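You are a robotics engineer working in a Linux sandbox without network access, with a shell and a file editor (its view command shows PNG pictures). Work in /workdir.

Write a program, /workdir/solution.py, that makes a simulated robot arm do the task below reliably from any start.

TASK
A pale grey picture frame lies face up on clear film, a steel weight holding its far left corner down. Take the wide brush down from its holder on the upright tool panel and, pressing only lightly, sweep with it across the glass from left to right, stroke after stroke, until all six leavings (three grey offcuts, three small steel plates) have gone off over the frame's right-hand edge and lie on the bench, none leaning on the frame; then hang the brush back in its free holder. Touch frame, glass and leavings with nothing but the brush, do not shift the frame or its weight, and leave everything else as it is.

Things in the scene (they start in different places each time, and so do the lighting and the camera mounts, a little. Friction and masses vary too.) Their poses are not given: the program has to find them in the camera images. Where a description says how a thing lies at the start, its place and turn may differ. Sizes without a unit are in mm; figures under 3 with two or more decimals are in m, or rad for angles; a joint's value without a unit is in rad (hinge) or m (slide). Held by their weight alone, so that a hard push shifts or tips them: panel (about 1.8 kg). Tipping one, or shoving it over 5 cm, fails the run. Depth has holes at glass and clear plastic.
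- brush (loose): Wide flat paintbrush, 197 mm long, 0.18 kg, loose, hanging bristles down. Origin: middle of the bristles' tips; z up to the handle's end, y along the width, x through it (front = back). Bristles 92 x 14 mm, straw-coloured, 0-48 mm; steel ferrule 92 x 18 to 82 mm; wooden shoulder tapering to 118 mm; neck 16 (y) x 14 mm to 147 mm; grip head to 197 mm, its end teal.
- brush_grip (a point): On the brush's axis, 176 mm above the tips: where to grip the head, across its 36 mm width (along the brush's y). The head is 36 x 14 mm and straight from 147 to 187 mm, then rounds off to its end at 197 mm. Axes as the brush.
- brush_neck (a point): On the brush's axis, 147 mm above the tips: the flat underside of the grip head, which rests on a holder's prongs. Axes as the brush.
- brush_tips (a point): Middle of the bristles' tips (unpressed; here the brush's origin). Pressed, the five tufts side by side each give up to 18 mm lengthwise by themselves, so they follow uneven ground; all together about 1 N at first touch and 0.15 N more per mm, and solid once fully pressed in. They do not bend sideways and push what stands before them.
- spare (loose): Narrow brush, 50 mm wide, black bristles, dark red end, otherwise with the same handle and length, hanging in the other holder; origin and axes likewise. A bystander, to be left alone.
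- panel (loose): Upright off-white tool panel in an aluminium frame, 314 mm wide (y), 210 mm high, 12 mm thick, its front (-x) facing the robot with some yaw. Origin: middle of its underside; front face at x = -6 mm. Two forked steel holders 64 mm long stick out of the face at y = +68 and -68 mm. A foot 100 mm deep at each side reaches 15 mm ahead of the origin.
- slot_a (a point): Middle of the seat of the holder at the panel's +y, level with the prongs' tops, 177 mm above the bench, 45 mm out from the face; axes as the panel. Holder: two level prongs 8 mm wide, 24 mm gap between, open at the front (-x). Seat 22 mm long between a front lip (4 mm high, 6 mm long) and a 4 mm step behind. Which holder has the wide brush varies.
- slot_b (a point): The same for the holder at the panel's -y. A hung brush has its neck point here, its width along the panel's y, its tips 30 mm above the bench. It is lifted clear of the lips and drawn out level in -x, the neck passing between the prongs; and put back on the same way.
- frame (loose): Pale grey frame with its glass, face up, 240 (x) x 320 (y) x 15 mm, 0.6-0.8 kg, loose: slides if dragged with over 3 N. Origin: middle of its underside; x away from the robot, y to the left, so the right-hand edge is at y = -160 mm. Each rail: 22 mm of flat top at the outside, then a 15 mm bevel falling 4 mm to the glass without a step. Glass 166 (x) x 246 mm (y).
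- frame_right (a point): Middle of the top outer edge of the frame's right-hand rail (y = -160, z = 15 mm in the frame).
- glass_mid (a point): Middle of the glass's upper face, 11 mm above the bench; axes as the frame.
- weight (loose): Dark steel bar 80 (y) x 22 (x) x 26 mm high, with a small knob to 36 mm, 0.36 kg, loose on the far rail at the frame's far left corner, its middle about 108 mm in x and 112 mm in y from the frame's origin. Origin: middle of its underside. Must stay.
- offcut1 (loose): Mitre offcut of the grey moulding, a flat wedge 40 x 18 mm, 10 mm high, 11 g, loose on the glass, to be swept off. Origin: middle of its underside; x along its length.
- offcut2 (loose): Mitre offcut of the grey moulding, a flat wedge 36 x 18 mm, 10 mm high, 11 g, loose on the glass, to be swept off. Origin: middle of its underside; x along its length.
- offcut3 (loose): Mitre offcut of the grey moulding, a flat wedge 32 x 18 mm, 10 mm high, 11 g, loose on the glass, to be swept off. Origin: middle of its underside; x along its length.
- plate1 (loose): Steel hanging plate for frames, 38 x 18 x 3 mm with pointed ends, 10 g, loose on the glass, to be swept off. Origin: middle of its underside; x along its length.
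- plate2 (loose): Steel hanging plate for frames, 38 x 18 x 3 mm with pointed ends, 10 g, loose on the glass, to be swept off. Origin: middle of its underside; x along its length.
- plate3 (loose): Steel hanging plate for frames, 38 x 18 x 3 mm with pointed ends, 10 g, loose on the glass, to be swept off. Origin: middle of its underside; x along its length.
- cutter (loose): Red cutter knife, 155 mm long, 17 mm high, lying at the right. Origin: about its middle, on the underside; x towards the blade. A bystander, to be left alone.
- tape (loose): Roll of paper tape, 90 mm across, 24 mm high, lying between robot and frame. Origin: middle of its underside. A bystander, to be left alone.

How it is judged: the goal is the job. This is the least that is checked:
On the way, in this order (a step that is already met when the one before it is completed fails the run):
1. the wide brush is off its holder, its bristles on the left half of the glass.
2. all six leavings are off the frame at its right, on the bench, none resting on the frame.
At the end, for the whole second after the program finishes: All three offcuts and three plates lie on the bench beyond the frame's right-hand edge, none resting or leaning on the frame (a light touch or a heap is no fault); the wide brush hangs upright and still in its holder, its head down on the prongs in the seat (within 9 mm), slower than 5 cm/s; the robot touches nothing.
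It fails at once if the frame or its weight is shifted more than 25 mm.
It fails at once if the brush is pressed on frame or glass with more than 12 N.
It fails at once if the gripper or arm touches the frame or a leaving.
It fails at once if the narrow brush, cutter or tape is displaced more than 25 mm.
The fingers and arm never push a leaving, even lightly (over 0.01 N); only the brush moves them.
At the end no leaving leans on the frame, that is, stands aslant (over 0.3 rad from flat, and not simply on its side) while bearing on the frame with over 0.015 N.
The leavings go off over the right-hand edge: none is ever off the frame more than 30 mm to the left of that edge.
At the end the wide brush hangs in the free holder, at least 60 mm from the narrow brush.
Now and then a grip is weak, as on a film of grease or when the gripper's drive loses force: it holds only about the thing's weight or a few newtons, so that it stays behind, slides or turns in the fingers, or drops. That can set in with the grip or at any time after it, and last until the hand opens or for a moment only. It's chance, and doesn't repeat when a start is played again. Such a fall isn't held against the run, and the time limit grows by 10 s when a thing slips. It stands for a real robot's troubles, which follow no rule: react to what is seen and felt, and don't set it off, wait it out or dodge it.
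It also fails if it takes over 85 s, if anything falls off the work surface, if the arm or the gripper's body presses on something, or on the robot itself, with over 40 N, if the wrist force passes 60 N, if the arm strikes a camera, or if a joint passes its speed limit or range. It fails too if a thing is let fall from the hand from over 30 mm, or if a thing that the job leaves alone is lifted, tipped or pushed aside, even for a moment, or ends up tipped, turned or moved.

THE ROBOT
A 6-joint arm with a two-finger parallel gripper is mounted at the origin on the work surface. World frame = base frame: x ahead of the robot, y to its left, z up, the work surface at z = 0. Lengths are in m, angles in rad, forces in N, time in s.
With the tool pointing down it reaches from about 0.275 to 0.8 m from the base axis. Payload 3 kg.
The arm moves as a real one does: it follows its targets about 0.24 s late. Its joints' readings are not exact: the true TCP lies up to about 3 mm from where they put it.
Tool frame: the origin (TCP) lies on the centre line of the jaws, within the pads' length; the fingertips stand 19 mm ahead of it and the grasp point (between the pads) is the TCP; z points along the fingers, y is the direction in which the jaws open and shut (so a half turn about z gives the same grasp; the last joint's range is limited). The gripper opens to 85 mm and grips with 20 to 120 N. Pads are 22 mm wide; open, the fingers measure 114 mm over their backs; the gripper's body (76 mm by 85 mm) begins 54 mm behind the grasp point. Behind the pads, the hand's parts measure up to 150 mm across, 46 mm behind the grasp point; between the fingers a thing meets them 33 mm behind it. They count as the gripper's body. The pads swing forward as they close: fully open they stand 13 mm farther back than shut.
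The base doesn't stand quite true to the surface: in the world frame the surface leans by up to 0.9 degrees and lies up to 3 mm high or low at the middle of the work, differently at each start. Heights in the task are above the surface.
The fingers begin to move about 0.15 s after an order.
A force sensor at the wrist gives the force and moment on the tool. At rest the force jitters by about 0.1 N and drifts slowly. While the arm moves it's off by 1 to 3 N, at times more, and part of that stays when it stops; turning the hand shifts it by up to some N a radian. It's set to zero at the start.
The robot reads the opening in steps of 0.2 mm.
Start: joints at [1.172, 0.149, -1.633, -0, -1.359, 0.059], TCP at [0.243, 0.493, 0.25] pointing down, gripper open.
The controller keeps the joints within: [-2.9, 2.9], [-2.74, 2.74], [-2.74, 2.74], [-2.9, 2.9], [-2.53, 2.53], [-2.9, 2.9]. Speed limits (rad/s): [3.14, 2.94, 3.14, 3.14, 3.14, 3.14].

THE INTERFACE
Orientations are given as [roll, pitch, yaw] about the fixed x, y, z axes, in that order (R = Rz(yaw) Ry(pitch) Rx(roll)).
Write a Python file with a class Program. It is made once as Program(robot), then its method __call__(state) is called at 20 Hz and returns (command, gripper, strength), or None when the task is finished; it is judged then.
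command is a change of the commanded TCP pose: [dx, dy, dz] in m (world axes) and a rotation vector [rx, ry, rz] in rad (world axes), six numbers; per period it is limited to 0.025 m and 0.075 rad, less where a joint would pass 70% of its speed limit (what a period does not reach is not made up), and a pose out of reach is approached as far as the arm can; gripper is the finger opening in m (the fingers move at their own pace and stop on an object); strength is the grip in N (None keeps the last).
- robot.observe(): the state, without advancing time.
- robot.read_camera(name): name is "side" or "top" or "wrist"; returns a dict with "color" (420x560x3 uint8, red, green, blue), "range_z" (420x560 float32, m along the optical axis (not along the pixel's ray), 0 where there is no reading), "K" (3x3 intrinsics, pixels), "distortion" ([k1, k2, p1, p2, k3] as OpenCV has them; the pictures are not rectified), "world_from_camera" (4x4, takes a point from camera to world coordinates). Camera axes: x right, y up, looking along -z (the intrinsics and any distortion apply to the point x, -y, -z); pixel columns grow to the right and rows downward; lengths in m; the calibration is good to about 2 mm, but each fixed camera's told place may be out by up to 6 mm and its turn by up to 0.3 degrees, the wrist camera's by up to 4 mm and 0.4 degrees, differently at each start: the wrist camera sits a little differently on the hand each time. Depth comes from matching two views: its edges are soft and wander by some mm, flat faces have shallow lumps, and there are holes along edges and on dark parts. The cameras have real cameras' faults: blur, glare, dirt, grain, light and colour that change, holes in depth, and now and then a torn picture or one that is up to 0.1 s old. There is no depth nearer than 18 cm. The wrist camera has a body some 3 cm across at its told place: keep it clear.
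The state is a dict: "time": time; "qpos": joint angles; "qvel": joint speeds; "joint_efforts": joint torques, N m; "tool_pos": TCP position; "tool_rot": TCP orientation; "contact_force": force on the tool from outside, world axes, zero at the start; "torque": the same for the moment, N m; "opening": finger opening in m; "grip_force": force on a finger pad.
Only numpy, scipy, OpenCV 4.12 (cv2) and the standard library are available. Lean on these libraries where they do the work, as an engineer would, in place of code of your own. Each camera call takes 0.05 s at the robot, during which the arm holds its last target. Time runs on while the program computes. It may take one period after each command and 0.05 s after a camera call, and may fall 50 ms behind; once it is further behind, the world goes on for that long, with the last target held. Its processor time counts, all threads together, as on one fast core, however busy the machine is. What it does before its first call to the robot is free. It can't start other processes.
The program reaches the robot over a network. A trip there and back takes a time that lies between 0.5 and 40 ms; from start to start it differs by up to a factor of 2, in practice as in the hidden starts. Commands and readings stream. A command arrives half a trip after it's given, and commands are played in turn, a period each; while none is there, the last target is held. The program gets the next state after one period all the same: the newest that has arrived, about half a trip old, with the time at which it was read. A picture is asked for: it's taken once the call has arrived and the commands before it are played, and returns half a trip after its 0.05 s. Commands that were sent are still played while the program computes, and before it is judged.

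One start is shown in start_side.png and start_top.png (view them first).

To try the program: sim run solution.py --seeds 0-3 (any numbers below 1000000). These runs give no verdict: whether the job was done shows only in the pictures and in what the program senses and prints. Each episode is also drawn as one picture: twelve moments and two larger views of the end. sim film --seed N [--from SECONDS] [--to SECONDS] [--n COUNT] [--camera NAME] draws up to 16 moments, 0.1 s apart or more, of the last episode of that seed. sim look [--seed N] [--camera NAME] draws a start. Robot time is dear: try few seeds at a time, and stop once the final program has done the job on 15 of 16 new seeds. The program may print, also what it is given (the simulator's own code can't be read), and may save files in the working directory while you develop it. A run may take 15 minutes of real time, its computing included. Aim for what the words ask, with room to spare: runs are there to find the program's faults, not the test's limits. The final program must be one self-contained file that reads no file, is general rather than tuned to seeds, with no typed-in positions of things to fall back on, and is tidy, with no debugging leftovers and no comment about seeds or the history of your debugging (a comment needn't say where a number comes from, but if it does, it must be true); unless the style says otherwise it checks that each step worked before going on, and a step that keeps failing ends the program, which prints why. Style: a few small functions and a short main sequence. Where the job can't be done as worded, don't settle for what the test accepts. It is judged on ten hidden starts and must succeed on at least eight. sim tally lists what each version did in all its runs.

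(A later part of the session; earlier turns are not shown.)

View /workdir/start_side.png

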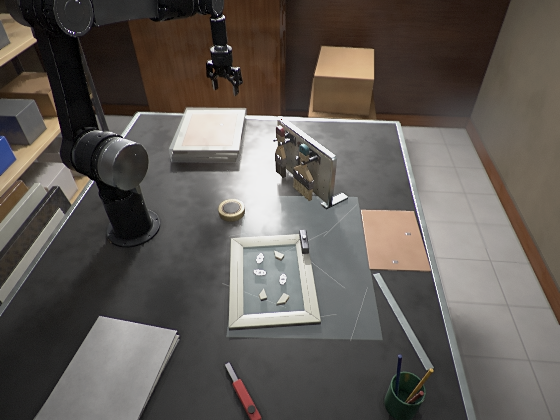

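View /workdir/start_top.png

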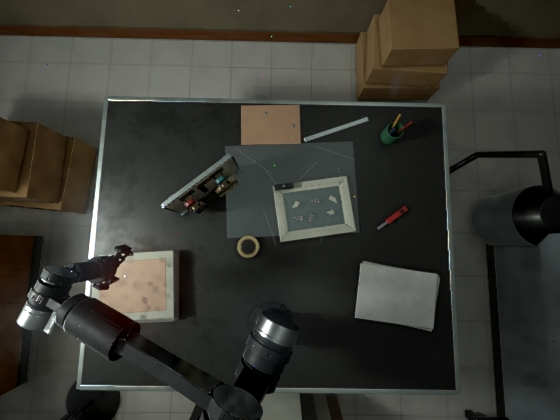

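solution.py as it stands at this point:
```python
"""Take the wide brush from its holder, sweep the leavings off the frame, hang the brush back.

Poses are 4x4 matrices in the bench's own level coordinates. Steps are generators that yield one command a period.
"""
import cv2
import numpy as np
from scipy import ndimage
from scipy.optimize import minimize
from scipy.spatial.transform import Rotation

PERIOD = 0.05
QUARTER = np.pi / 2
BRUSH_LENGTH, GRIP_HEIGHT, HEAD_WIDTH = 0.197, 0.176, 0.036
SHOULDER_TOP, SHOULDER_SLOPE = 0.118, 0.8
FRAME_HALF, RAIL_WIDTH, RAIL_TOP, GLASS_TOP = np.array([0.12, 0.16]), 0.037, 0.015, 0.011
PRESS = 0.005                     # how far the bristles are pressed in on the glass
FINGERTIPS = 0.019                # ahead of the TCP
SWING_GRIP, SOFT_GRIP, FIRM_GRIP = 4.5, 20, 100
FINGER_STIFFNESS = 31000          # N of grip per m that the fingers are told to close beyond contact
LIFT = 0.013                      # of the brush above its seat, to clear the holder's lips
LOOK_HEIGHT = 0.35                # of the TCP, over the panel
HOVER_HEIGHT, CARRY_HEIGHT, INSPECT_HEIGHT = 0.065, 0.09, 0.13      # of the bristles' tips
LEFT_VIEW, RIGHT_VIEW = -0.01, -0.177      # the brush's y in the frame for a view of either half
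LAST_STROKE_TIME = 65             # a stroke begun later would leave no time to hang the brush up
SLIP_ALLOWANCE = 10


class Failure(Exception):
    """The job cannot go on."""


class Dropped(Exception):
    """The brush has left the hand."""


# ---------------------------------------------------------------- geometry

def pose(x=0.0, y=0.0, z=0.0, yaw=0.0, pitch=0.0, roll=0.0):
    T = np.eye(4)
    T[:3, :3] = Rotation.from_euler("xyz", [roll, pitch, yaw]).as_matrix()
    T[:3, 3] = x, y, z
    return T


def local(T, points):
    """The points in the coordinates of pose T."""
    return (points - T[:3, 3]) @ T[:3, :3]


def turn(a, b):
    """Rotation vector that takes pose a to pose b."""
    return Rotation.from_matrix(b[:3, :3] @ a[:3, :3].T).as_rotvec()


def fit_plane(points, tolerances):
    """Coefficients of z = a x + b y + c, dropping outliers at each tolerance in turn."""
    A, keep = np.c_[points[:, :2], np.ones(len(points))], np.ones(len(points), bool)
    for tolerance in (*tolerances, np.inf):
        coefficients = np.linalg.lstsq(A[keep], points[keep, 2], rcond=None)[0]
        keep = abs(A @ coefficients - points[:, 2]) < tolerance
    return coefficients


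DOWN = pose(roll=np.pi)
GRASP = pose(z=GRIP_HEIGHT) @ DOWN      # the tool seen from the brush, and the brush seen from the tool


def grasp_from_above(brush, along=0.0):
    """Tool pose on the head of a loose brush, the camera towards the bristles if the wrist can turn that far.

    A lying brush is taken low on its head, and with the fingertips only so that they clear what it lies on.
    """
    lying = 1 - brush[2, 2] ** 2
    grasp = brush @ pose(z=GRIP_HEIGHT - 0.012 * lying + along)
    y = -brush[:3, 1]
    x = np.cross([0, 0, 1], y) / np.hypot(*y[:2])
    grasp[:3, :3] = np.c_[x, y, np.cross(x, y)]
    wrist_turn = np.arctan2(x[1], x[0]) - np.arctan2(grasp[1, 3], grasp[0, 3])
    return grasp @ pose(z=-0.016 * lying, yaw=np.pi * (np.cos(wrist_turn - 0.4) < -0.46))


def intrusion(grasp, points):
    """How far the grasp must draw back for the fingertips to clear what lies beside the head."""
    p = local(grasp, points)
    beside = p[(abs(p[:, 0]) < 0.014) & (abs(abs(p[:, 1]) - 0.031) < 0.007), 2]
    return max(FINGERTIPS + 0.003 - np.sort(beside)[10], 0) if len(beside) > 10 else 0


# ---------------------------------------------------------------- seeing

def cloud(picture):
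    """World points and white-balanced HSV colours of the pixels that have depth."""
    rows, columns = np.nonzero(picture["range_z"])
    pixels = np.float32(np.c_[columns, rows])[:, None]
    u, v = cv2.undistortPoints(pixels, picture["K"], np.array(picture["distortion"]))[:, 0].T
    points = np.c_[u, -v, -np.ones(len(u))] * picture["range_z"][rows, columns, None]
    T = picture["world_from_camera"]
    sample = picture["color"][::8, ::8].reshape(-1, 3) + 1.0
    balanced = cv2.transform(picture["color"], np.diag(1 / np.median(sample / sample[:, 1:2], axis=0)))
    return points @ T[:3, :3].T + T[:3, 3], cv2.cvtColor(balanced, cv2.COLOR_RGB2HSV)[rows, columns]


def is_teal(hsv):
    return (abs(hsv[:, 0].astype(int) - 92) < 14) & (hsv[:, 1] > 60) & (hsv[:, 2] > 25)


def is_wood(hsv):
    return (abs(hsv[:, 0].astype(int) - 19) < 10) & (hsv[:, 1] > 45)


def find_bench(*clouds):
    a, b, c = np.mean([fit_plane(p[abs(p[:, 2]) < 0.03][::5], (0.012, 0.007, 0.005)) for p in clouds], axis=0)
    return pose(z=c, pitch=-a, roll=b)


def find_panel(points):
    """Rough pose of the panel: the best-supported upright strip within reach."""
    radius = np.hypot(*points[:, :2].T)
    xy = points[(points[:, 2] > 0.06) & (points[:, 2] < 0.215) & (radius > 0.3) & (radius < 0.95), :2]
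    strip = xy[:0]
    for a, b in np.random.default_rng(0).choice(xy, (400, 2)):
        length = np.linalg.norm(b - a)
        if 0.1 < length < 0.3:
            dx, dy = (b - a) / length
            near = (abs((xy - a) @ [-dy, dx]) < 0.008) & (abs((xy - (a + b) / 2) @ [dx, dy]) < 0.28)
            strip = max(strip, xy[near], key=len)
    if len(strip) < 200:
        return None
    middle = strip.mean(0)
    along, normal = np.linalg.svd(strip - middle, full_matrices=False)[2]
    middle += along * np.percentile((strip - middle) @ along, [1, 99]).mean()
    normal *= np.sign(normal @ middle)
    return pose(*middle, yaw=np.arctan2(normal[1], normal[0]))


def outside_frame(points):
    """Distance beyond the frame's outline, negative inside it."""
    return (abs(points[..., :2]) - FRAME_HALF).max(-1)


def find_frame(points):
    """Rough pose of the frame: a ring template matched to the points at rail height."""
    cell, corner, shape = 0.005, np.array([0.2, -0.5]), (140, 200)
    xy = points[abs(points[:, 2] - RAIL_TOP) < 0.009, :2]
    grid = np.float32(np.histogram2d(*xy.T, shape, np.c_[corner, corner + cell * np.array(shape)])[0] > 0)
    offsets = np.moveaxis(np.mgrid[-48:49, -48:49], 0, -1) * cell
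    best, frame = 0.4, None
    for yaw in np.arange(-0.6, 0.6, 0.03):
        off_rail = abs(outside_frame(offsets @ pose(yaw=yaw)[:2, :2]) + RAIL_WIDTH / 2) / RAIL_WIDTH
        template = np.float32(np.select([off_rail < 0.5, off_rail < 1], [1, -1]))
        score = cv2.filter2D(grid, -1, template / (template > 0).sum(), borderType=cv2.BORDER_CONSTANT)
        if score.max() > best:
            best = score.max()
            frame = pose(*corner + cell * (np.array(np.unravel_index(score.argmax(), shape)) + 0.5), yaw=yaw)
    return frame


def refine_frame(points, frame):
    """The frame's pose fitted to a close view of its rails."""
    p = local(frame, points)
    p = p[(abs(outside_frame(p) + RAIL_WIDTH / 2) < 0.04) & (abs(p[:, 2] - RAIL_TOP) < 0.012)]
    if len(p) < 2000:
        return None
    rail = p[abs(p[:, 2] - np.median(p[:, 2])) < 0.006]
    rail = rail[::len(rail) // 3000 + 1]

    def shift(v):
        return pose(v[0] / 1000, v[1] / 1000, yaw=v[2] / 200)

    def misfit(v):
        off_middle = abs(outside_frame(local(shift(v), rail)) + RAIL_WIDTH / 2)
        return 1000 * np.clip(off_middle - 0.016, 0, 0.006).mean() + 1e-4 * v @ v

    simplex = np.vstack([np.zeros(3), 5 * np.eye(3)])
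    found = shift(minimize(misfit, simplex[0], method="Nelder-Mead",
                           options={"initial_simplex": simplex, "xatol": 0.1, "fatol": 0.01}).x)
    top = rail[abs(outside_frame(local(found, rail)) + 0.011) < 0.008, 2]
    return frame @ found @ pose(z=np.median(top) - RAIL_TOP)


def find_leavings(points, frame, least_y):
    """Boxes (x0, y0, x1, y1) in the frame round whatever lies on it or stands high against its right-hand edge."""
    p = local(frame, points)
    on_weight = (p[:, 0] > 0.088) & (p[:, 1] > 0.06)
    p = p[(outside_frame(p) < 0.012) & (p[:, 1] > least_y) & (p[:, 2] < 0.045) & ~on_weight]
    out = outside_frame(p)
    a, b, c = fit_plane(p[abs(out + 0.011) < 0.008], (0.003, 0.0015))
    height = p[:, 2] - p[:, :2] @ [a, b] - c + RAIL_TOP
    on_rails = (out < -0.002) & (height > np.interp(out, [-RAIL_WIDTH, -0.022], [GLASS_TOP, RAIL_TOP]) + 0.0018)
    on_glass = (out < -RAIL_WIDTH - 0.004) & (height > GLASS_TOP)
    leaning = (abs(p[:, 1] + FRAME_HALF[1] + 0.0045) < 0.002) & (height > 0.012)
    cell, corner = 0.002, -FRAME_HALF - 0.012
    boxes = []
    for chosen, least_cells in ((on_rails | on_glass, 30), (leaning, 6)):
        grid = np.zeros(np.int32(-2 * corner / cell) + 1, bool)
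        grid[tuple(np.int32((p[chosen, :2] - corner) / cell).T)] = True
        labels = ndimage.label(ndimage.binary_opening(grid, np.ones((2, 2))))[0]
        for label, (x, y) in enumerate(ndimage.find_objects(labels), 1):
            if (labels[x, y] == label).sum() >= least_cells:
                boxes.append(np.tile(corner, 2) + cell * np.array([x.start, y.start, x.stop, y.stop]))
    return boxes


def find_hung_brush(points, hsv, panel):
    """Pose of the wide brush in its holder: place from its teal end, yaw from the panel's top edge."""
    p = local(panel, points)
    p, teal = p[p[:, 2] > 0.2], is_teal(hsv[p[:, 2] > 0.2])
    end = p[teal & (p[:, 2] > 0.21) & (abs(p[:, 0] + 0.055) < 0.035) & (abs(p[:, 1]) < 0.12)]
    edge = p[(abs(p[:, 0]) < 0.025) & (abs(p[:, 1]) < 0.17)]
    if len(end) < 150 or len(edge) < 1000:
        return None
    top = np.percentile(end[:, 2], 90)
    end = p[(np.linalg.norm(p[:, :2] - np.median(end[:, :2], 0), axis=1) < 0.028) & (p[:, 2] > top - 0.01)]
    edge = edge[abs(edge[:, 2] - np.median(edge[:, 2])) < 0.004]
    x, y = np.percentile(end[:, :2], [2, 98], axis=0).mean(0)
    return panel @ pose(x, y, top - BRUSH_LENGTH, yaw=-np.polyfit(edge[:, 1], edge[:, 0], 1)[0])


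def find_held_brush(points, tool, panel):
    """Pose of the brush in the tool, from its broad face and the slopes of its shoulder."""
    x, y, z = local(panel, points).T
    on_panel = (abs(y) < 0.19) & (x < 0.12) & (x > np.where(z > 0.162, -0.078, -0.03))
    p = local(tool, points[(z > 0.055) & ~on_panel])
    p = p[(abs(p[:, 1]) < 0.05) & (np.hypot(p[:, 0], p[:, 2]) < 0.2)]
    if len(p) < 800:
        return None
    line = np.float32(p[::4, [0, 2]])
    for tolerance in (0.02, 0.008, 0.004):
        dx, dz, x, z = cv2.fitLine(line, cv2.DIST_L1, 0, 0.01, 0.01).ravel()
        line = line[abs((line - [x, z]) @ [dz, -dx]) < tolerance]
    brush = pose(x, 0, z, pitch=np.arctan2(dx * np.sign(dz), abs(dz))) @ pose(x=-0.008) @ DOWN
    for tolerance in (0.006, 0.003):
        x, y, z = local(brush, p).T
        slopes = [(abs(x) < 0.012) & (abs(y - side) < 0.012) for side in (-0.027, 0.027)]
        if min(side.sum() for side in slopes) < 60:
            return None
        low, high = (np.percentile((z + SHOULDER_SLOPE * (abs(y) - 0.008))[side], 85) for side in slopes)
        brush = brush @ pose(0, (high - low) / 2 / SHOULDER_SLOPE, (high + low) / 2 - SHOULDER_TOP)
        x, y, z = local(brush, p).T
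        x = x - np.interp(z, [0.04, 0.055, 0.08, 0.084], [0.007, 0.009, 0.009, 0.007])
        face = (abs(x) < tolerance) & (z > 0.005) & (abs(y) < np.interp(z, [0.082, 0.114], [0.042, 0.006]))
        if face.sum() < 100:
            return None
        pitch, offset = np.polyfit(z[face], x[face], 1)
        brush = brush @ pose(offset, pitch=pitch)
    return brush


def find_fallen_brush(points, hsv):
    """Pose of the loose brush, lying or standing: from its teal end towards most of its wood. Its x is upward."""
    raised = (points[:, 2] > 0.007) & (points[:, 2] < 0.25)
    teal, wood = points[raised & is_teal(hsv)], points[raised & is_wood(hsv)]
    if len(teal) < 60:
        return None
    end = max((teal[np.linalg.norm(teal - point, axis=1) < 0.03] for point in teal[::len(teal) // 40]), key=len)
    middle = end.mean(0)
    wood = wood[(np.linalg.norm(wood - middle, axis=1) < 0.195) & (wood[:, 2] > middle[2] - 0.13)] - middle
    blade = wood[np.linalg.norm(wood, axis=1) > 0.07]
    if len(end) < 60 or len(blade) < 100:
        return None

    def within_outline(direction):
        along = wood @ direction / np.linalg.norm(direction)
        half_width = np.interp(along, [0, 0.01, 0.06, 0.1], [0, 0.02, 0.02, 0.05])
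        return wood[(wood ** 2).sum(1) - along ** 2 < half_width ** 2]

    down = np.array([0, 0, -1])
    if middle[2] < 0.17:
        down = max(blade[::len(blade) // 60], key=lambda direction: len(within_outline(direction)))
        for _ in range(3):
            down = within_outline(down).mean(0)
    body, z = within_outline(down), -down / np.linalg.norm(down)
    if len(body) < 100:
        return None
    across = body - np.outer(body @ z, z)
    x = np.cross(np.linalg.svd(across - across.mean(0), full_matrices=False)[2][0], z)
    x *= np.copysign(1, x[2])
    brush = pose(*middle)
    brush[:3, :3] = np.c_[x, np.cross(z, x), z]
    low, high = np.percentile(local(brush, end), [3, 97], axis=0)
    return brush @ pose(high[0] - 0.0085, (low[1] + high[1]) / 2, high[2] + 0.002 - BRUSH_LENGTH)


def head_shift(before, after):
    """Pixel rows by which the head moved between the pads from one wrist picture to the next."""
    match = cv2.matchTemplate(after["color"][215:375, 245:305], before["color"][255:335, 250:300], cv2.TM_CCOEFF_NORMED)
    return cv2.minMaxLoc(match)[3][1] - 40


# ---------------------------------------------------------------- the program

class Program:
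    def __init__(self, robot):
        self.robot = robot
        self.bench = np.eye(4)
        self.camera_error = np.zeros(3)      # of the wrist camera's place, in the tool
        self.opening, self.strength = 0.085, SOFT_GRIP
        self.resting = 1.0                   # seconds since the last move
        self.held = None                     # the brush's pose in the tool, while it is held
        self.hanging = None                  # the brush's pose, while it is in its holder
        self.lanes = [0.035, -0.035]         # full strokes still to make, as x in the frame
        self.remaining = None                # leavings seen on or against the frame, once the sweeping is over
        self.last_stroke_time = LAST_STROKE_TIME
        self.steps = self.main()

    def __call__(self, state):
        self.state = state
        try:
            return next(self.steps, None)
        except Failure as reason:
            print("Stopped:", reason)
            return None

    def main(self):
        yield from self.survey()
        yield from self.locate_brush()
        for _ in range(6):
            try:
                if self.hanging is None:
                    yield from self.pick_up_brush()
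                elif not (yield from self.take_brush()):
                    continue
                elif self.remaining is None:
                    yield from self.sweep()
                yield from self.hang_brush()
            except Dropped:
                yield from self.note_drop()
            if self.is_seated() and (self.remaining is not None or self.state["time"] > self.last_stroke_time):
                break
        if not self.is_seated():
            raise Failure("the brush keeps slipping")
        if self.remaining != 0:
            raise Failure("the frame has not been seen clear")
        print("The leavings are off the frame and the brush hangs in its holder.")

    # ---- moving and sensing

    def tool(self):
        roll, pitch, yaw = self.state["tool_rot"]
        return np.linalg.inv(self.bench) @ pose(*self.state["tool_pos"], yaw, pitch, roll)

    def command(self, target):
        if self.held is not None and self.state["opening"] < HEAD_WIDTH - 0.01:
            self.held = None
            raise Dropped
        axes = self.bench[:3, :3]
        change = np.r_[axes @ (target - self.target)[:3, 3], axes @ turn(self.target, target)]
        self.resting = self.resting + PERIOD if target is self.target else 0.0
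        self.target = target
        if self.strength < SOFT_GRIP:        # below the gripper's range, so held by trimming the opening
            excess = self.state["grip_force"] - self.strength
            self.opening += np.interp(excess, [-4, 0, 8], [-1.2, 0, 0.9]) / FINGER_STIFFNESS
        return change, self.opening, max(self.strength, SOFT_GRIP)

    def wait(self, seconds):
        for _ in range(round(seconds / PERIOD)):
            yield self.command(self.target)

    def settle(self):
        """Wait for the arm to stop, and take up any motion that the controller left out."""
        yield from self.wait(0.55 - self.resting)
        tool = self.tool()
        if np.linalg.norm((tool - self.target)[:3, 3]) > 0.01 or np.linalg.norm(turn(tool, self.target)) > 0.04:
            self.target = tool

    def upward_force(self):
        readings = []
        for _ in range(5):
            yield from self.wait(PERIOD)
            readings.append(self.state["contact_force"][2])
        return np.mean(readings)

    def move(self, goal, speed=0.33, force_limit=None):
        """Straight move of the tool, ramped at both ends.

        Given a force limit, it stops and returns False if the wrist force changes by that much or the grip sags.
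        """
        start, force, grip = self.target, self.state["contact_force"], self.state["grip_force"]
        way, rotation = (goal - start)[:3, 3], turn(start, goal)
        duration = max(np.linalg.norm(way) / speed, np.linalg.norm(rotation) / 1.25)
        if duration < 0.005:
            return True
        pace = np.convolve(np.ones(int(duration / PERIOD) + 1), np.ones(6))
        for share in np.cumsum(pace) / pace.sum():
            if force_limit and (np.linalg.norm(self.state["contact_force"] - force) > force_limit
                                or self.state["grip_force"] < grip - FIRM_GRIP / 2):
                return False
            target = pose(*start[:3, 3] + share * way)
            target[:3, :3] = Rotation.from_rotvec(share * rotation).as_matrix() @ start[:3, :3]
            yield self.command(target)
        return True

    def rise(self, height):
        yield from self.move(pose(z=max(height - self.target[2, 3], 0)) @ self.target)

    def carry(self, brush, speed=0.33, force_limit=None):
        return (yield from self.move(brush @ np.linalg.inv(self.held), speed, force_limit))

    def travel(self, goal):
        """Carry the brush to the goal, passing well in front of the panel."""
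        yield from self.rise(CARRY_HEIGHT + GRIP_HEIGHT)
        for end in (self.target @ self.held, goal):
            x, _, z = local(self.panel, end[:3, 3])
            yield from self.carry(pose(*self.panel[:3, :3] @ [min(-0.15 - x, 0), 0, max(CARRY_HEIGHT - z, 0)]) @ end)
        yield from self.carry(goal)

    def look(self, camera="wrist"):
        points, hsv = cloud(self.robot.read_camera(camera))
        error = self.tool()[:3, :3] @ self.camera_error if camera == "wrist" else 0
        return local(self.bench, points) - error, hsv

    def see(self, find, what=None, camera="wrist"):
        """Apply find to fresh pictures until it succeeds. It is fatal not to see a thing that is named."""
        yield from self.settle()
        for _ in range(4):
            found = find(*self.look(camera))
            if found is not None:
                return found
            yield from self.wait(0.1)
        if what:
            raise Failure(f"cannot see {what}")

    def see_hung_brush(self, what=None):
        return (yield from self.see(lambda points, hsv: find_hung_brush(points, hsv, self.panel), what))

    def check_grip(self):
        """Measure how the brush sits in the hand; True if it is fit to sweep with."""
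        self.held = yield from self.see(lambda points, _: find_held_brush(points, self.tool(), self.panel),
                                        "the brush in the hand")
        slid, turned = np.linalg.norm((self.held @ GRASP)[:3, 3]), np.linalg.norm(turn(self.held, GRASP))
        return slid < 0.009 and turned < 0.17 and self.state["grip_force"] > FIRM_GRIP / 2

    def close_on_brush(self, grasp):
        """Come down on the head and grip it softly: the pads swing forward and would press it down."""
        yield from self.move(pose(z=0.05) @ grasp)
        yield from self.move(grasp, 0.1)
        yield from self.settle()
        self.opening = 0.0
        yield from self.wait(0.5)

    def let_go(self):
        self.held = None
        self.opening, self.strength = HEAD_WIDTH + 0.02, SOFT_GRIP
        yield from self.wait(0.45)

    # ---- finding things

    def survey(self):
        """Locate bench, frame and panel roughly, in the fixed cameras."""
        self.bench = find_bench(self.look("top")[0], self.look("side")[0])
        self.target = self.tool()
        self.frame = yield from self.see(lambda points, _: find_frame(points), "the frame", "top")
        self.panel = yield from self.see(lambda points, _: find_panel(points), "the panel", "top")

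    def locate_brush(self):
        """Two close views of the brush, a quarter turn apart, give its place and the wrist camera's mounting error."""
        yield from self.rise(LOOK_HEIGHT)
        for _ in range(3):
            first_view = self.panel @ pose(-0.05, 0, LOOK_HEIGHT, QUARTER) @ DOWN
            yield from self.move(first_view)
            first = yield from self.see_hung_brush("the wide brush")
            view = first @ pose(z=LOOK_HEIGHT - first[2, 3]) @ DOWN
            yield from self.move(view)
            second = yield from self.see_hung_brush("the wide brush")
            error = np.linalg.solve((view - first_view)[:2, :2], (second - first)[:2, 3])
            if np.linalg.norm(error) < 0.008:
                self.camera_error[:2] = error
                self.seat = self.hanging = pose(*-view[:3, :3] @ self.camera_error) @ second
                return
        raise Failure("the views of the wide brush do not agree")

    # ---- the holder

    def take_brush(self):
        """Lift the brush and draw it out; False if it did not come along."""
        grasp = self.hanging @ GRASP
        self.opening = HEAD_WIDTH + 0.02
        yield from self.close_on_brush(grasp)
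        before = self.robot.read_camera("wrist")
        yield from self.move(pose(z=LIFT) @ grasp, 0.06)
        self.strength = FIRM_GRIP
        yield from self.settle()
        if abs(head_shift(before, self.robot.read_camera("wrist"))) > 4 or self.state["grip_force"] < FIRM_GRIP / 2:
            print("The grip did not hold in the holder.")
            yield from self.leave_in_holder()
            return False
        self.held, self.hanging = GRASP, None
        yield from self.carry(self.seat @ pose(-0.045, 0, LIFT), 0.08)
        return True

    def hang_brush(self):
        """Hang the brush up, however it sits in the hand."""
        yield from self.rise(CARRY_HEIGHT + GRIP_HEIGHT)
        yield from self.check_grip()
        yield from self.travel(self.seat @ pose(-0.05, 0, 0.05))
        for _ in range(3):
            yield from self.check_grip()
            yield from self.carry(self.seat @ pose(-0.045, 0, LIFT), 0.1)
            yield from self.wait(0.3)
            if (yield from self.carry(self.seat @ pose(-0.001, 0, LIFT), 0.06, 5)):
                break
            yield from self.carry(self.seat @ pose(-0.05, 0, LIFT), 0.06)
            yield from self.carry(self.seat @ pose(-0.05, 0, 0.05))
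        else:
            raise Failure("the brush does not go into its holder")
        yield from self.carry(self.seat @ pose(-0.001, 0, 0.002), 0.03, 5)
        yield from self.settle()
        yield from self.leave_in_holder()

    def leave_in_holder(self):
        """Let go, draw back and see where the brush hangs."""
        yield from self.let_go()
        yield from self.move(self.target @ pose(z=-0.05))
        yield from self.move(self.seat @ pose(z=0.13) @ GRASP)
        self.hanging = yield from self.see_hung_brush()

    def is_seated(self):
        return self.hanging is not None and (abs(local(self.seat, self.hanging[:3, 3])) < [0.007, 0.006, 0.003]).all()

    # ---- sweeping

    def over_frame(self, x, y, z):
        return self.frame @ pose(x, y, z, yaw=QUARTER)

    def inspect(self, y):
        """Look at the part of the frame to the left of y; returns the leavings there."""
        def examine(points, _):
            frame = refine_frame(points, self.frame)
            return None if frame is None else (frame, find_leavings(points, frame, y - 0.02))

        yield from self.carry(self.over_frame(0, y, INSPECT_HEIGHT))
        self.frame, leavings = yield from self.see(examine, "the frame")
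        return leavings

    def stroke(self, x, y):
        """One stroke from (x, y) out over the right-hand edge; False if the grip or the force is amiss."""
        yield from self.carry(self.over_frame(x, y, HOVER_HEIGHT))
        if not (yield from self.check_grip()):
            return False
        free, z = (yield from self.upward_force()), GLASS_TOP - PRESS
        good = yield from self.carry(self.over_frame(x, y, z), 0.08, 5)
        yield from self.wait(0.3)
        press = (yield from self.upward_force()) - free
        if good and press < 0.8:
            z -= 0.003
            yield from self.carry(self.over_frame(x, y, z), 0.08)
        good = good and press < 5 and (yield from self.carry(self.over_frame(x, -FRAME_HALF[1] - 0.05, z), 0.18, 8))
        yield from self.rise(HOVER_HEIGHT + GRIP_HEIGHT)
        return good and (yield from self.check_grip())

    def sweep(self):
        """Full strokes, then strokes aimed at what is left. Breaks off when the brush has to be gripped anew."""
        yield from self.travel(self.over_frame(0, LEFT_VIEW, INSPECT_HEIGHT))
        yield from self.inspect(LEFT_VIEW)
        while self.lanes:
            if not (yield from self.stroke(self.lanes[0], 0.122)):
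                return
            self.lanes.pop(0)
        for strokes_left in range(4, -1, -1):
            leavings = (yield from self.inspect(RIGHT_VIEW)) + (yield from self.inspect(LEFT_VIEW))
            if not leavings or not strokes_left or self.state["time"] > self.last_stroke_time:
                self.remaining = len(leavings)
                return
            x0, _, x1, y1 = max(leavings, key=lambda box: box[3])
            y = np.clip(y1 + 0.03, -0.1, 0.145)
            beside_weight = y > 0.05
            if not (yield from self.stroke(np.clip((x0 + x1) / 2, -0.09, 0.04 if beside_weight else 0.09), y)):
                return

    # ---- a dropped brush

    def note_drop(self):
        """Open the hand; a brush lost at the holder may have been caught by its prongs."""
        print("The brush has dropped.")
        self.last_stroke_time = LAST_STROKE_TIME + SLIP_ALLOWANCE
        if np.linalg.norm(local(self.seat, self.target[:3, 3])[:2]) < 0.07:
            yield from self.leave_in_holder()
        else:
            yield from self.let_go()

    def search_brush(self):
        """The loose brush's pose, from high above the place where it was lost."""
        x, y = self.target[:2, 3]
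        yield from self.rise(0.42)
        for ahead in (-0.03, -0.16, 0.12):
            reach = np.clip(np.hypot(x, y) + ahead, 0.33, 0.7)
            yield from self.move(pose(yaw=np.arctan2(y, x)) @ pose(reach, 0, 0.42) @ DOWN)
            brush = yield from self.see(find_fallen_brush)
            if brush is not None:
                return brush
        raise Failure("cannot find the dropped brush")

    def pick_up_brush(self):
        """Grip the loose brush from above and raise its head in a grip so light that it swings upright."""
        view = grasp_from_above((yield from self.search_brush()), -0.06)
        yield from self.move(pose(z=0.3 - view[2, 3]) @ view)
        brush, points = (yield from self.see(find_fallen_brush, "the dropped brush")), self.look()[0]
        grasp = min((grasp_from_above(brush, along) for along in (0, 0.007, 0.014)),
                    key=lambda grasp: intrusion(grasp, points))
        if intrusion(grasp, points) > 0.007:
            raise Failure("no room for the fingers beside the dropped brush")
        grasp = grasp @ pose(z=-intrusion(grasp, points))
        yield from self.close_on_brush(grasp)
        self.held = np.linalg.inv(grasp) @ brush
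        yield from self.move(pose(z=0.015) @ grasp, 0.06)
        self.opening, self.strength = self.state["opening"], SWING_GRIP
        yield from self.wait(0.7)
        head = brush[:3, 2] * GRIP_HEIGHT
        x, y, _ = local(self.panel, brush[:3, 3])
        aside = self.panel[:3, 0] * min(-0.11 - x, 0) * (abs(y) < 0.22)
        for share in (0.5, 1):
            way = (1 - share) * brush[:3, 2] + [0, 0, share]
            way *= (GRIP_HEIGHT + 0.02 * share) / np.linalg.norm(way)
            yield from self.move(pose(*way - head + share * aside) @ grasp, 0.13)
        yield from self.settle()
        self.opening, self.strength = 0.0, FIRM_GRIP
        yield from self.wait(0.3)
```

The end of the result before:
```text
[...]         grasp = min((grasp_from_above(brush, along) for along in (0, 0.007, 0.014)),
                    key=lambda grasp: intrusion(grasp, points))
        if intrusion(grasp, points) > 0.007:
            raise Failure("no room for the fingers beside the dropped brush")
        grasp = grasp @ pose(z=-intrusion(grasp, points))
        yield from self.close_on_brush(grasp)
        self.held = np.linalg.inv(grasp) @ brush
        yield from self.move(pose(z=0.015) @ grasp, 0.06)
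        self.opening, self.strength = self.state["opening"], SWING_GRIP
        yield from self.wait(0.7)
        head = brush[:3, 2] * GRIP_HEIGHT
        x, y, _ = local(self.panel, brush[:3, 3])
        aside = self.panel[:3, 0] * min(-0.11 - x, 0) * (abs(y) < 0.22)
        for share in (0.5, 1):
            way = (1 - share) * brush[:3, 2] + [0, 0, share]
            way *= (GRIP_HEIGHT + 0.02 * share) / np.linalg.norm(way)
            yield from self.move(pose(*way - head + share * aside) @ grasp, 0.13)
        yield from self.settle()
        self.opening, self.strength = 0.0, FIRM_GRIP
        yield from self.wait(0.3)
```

```bash
cd /workdir; cat > t.py <<'E'
from solution import *
import pickle,glob
seen=set()
for f in sorted(glob.glob('*/b_*')):
    L,tr=pickle.load(open(f,'rb'))
    if 'bench' not in L[0] or not any(d['tag']=='leavings' for d in L): continue
    d=L[-1]; B=d['bench']; F=d['frame']
    if F is None: continue
    P,hsv=cloud(L[1]['side']); p=local(B@F,P); m=((hsv[:,0]<8)|(hsv[:,0]>170))&(hsv[:,1]>100)&(p[:,2]<.025)&(p[:,2]>0)&(p[:,1]<-.17)&(abs(p[:,0])<.3)&(p[:,1]>-.7)
    q=p[m]; q=q[np.linalg.norm(q-np.median(q,0),axis=1)<.08] if len(q) else q
    c=local(B@F,tr[:,4:7]); down=(c[:,2]<.24)&(abs(c[:,0])<.1)&(c[:,1]<.15)&(c[:,1]>-.22)&(tr[:,14]>80)&(c[:,2]>.17)
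    dev=[]
    for sl in ndimage.find_objects(ndimage.label(down)[0]):
        i=sl[0]; F0=tr[i.start,7:10]; e=np.linalg.norm(tr[i,7:10]-F0,axis=1); st=c[i,1]<c[i.start,1]-.003
        if st.any() and (~st).any(): dev.append('%.1f/%.1f'%(e[~st].max(),np.linalg.norm(tr[i,7:10][st]-tr[i,7:10][st][0],axis=1).max()))
    print(f[-10:],len(q) and np.round([np.percentile(q[:,1],98),np.median(q[:,0])],3),*dev)
E
python3 t.py 2>/dev/null
```

```text
419025.pkl [-0.474 -0.003] 1.9/3.5 1.7/3.8
436436.pkl [-0.403 -0.128] 1.9/3.3 1.8/2.3 1.7/3.3
452768.pkl [-0.384 -0.008] 2.0/3.0 1.9/2.8
370296.pkl [-0.366 -0.17 ] 2.1/2.4
370710.pkl [-0.488 -0.173] 2.0/2.1
371843.pkl [-0.32  -0.078] 2.0/2.5
015730.pkl [-0.394 -0.113] 4.0/2.3 2.6/1.9 2.0/1.8 2.9/1.7 4.2/2.3
145413.pkl [-0.388 -0.117] 3.2/3.9
147710.pkl [-0.451 -0.023] 2.9/3.0 2.5/4.3
147760.pkl [-0.506 -0.03 ] 2.7/4.1
152944.pkl [-0.316 -0.035] 2.4/4.1
546743.pkl [-0.478 -0.111] 2.1/3.2 2.0/3.2
594642.pkl [-0.487 -0.175] 2.2/2.1 1.8/3.1 2.1/3.1
832976.pkl [-0.347 -0.038] 1.8/3.0 1.6/2.8 1.7/3.2
833017.pkl [-0.27  -0.046] 2.1/3.6 2.2/3.0 1.6/2.8
869338.pkl [-0.468 -0.091] 1.9/2.1 2.1/2.0 1.8/2.5 1.9/2.3 1.8/2.9 1.8/2.9 1.9/2.6
980322.pkl [-0.279 -0.154] 2.1/3.6 2.0/2.7
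012470.pkl [-0.421 -0.019] 1.8/3.1 1.8/3.0
014176.pkl [-0.397 -0.045] 2.0/2.1 2.1/3.2
047079.pkl [-0.358 -0.015] 1.9/3.7 2.2/3.2
213695.pkl [-0.478 -0.119] 2.0/4.3 2.3/3.1 2.2/4.0
225268.pkl [-0.397 -0.023] 1.9/3.6 1.8/2.7
263607.pkl [-0.403 -0.128] 2.0/3.6 1.8/2.3 2.2/3.0
```

```bash
cd /workdir; python3 - <<'E'
s=open('solution.py').read()
s=s.replace("FINGERTIPS = 0.019 ","STROKE_START, STROKE_END = 0.122, -0.194      # y in the frame: the glass's left end, a little past the right-hand edge\nFINGERTIPS = 0.019 ")
s=s.replace("self.over_frame(x, -FRAME_HALF[1] - 0.05, z)","self.over_frame(x, STROKE_END, z)").replace("self.stroke(self.lanes[0], 0.122)","self.stroke(self.lanes[0], STROKE_START)")
s=s.replace("SLIP_ALLOWANCE = 10\n","SLIP_ALLOWANCE = 10               # s more that the job may take after a slip\n")
a=s.index("    def pick_up_brush")
s=s[:a]+'''    def pick_up_brush(self):
        """Grip the loose brush's head from above, where there is most room for the fingers, and raise it."""
        view = grasp_from_above((yield from self.search_brush()), -0.06)
        yield from self.move(pose(z=0.3 - view[2, 3]) @ view)
        brush, points = (yield from self.see(find_fallen_brush, "the dropped brush")), self.look()[0]
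        grasp = min((grasp_from_above(brush, along) for along in (0, 0.007, 0.014)),
                    key=lambda candidate: intrusion(candidate, points))
        draw_back = intrusion(grasp, points)
        if draw_back > 0.007:
            raise Failure("no room for the fingers beside the dropped brush")
        yield from self.close_on_brush(grasp @ pose(z=-draw_back))
        self.held = np.linalg.inv(self.target) @ brush
        yield from self.swing_upright(brush)

    def swing_upright(self, brush):
        """Raise the head in an arc over the tips, clear of the panel, in a grip so light that the brush turns in it."""
        grasp, head = self.target, brush[:3, 2] * GRIP_HEIGHT
        yield from self.move(pose(z=0.015) @ grasp, 0.06)
        self.opening, self.strength = self.state["opening"], SWING_GRIP
        yield from self.wait(0.7)
        x, y, _ = local(self.panel, brush[:3, 3])
        aside = self.panel[:3, 0] * min(-0.11 - x, 0) * (abs(y) < 0.22)
        for share in (0.5, 1):
            way = (1 - share) * brush[:3, 2] + [0, 0, share]
            way *= (GRIP_HEIGHT + 0.02 * share) / np.linalg.norm(way)
            yield from self.move(pose(*way - head + share * aside) @ grasp, 0.13)
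        yield from self.settle()
        self.opening, self.strength = 0.0, FIRM_GRIP
        yield from self.wait(0.3)
'''
s=s.replace('''        yield from self.rise(HOVER_HEIGHT + GRIP_HEIGHT)
        return good and (yield from self.check_grip())''','''        yield from self.rise(HOVER_HEIGHT + GRIP_HEIGHT)
        good = good and (yield from self.check_grip())
        return good''').replace('''        good = good and (yield from self.check_grip())
        return good''','''        return good and (yield from self.check_grip())''')
s=s.replace('''        return slid < 0.009 and turned < 0.17 and self.state["grip_force"] > FIRM_GRIP / 2''','''        return slid < 0.009 and turned < 0.17 and self.state["grip_force"] > FIRM_GRIP / 2''')
s=s.replace('''                elif self.remaining is None:
                    yield from self.sweep()
''','''                elif self.remaining is None:
                    yield from self.sweep()
                    if self.remaining is None:
                        print("The grip is not sound; hanging the brush up to grip it anew.")
''')
open('solution.py','w').write(s)
E
awk 'length>120' solution.py; mv d/b_* old/; sim run solution.py --seeds 100-103
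```

```text
seed 100: ran (37.73 s, 0.1 s of it while the program computed)
  peaks (forces smoothed over 0.04 s; joint_speed as a share of its limit): {'wrist_N': 3.49, 'joint_speed': 0.51}
  printed:
    The leavings are off the frame and the brush hangs in its holder.
seed 101: ran (36.62 s, 0.07 s of it while the program computed)
  peaks (forces smoothed over 0.04 s; joint_speed as a share of its limit): {'wrist_N': 3.43, 'joint_speed': 0.55}
  printed:
    The leavings are off the frame and the brush hangs in its holder.
seed 102: ran (37.13 s, 0.1 s of it while the program computed)
  peaks (forces smoothed over 0.04 s; joint_speed as a share of its limit): {'wrist_N': 4.2, 'joint_speed': 0.53}
  printed:
    The leavings are off the frame and the brush hangs in its holder.
seed 103: ran (38.73 s, 0.08 s of it while the program computed)
  peaks (forces smoothed over 0.04 s; joint_speed as a share of its limit): {'wrist_N': 3.48, 'joint_speed': 0.51}
  printed:
    The leavings are off the frame and the brush hangs in its holder.
seed 100 drawn, picture: /workdir/pics/film_38_100.png
seed 101 drawn, picture: /workdir/pics/film_38_101.png
seed 102 drawn, picture: /workdir/pics/film_38_102.png
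seed 103 drawn, picture: /workdir/pics/film_38_103.png
4 run
```

View /workdir/pics/film_38_100.png

```bash
cd /workdir; for s in 100 101 102 103; do sim film --seed $s --from 24 --to 28.5 --n 4 --camera wrist; done; python3 -c "
import cv2,glob
for f in sorted(glob.glob('pics/part_*_10?.png')): print(f,cv2.imread(f).shape)"
```

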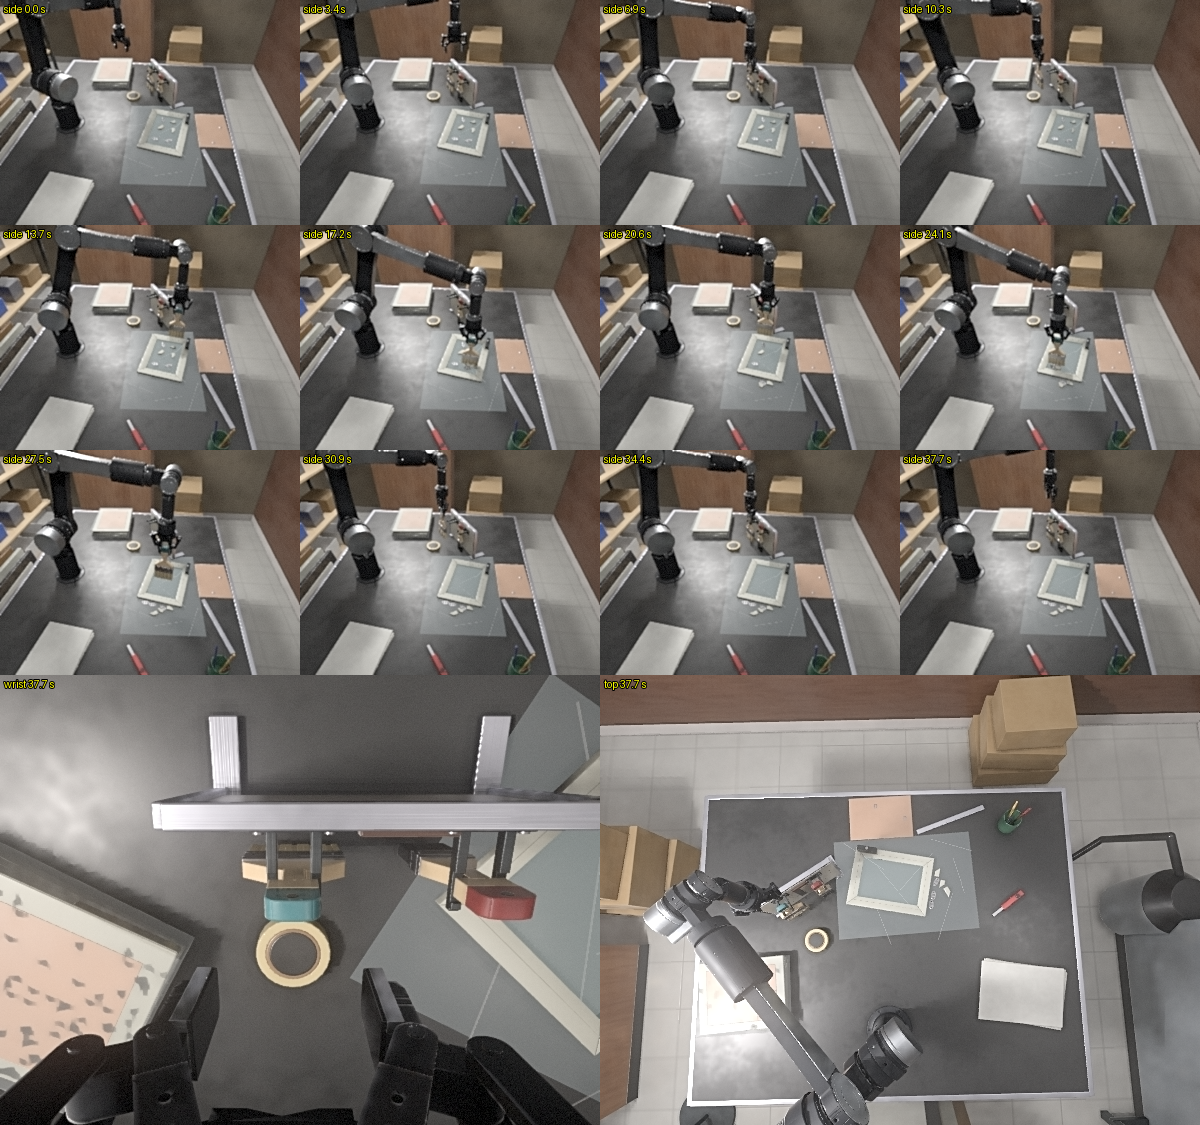

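```text
picture: /workdir/pics/part_2_100.png
picture: /workdir/pics/part_3_101.png
picture: /workdir/pics/part_4_102.png
picture: /workdir/pics/part_5_103.png
pics/part_2_100.png (900, 1200, 3)
pics/part_3_101.png (900, 1200, 3)
pics/part_4_102.png (900, 1200, 3)
pics/part_5_103.png (900, 1200, 3)
```

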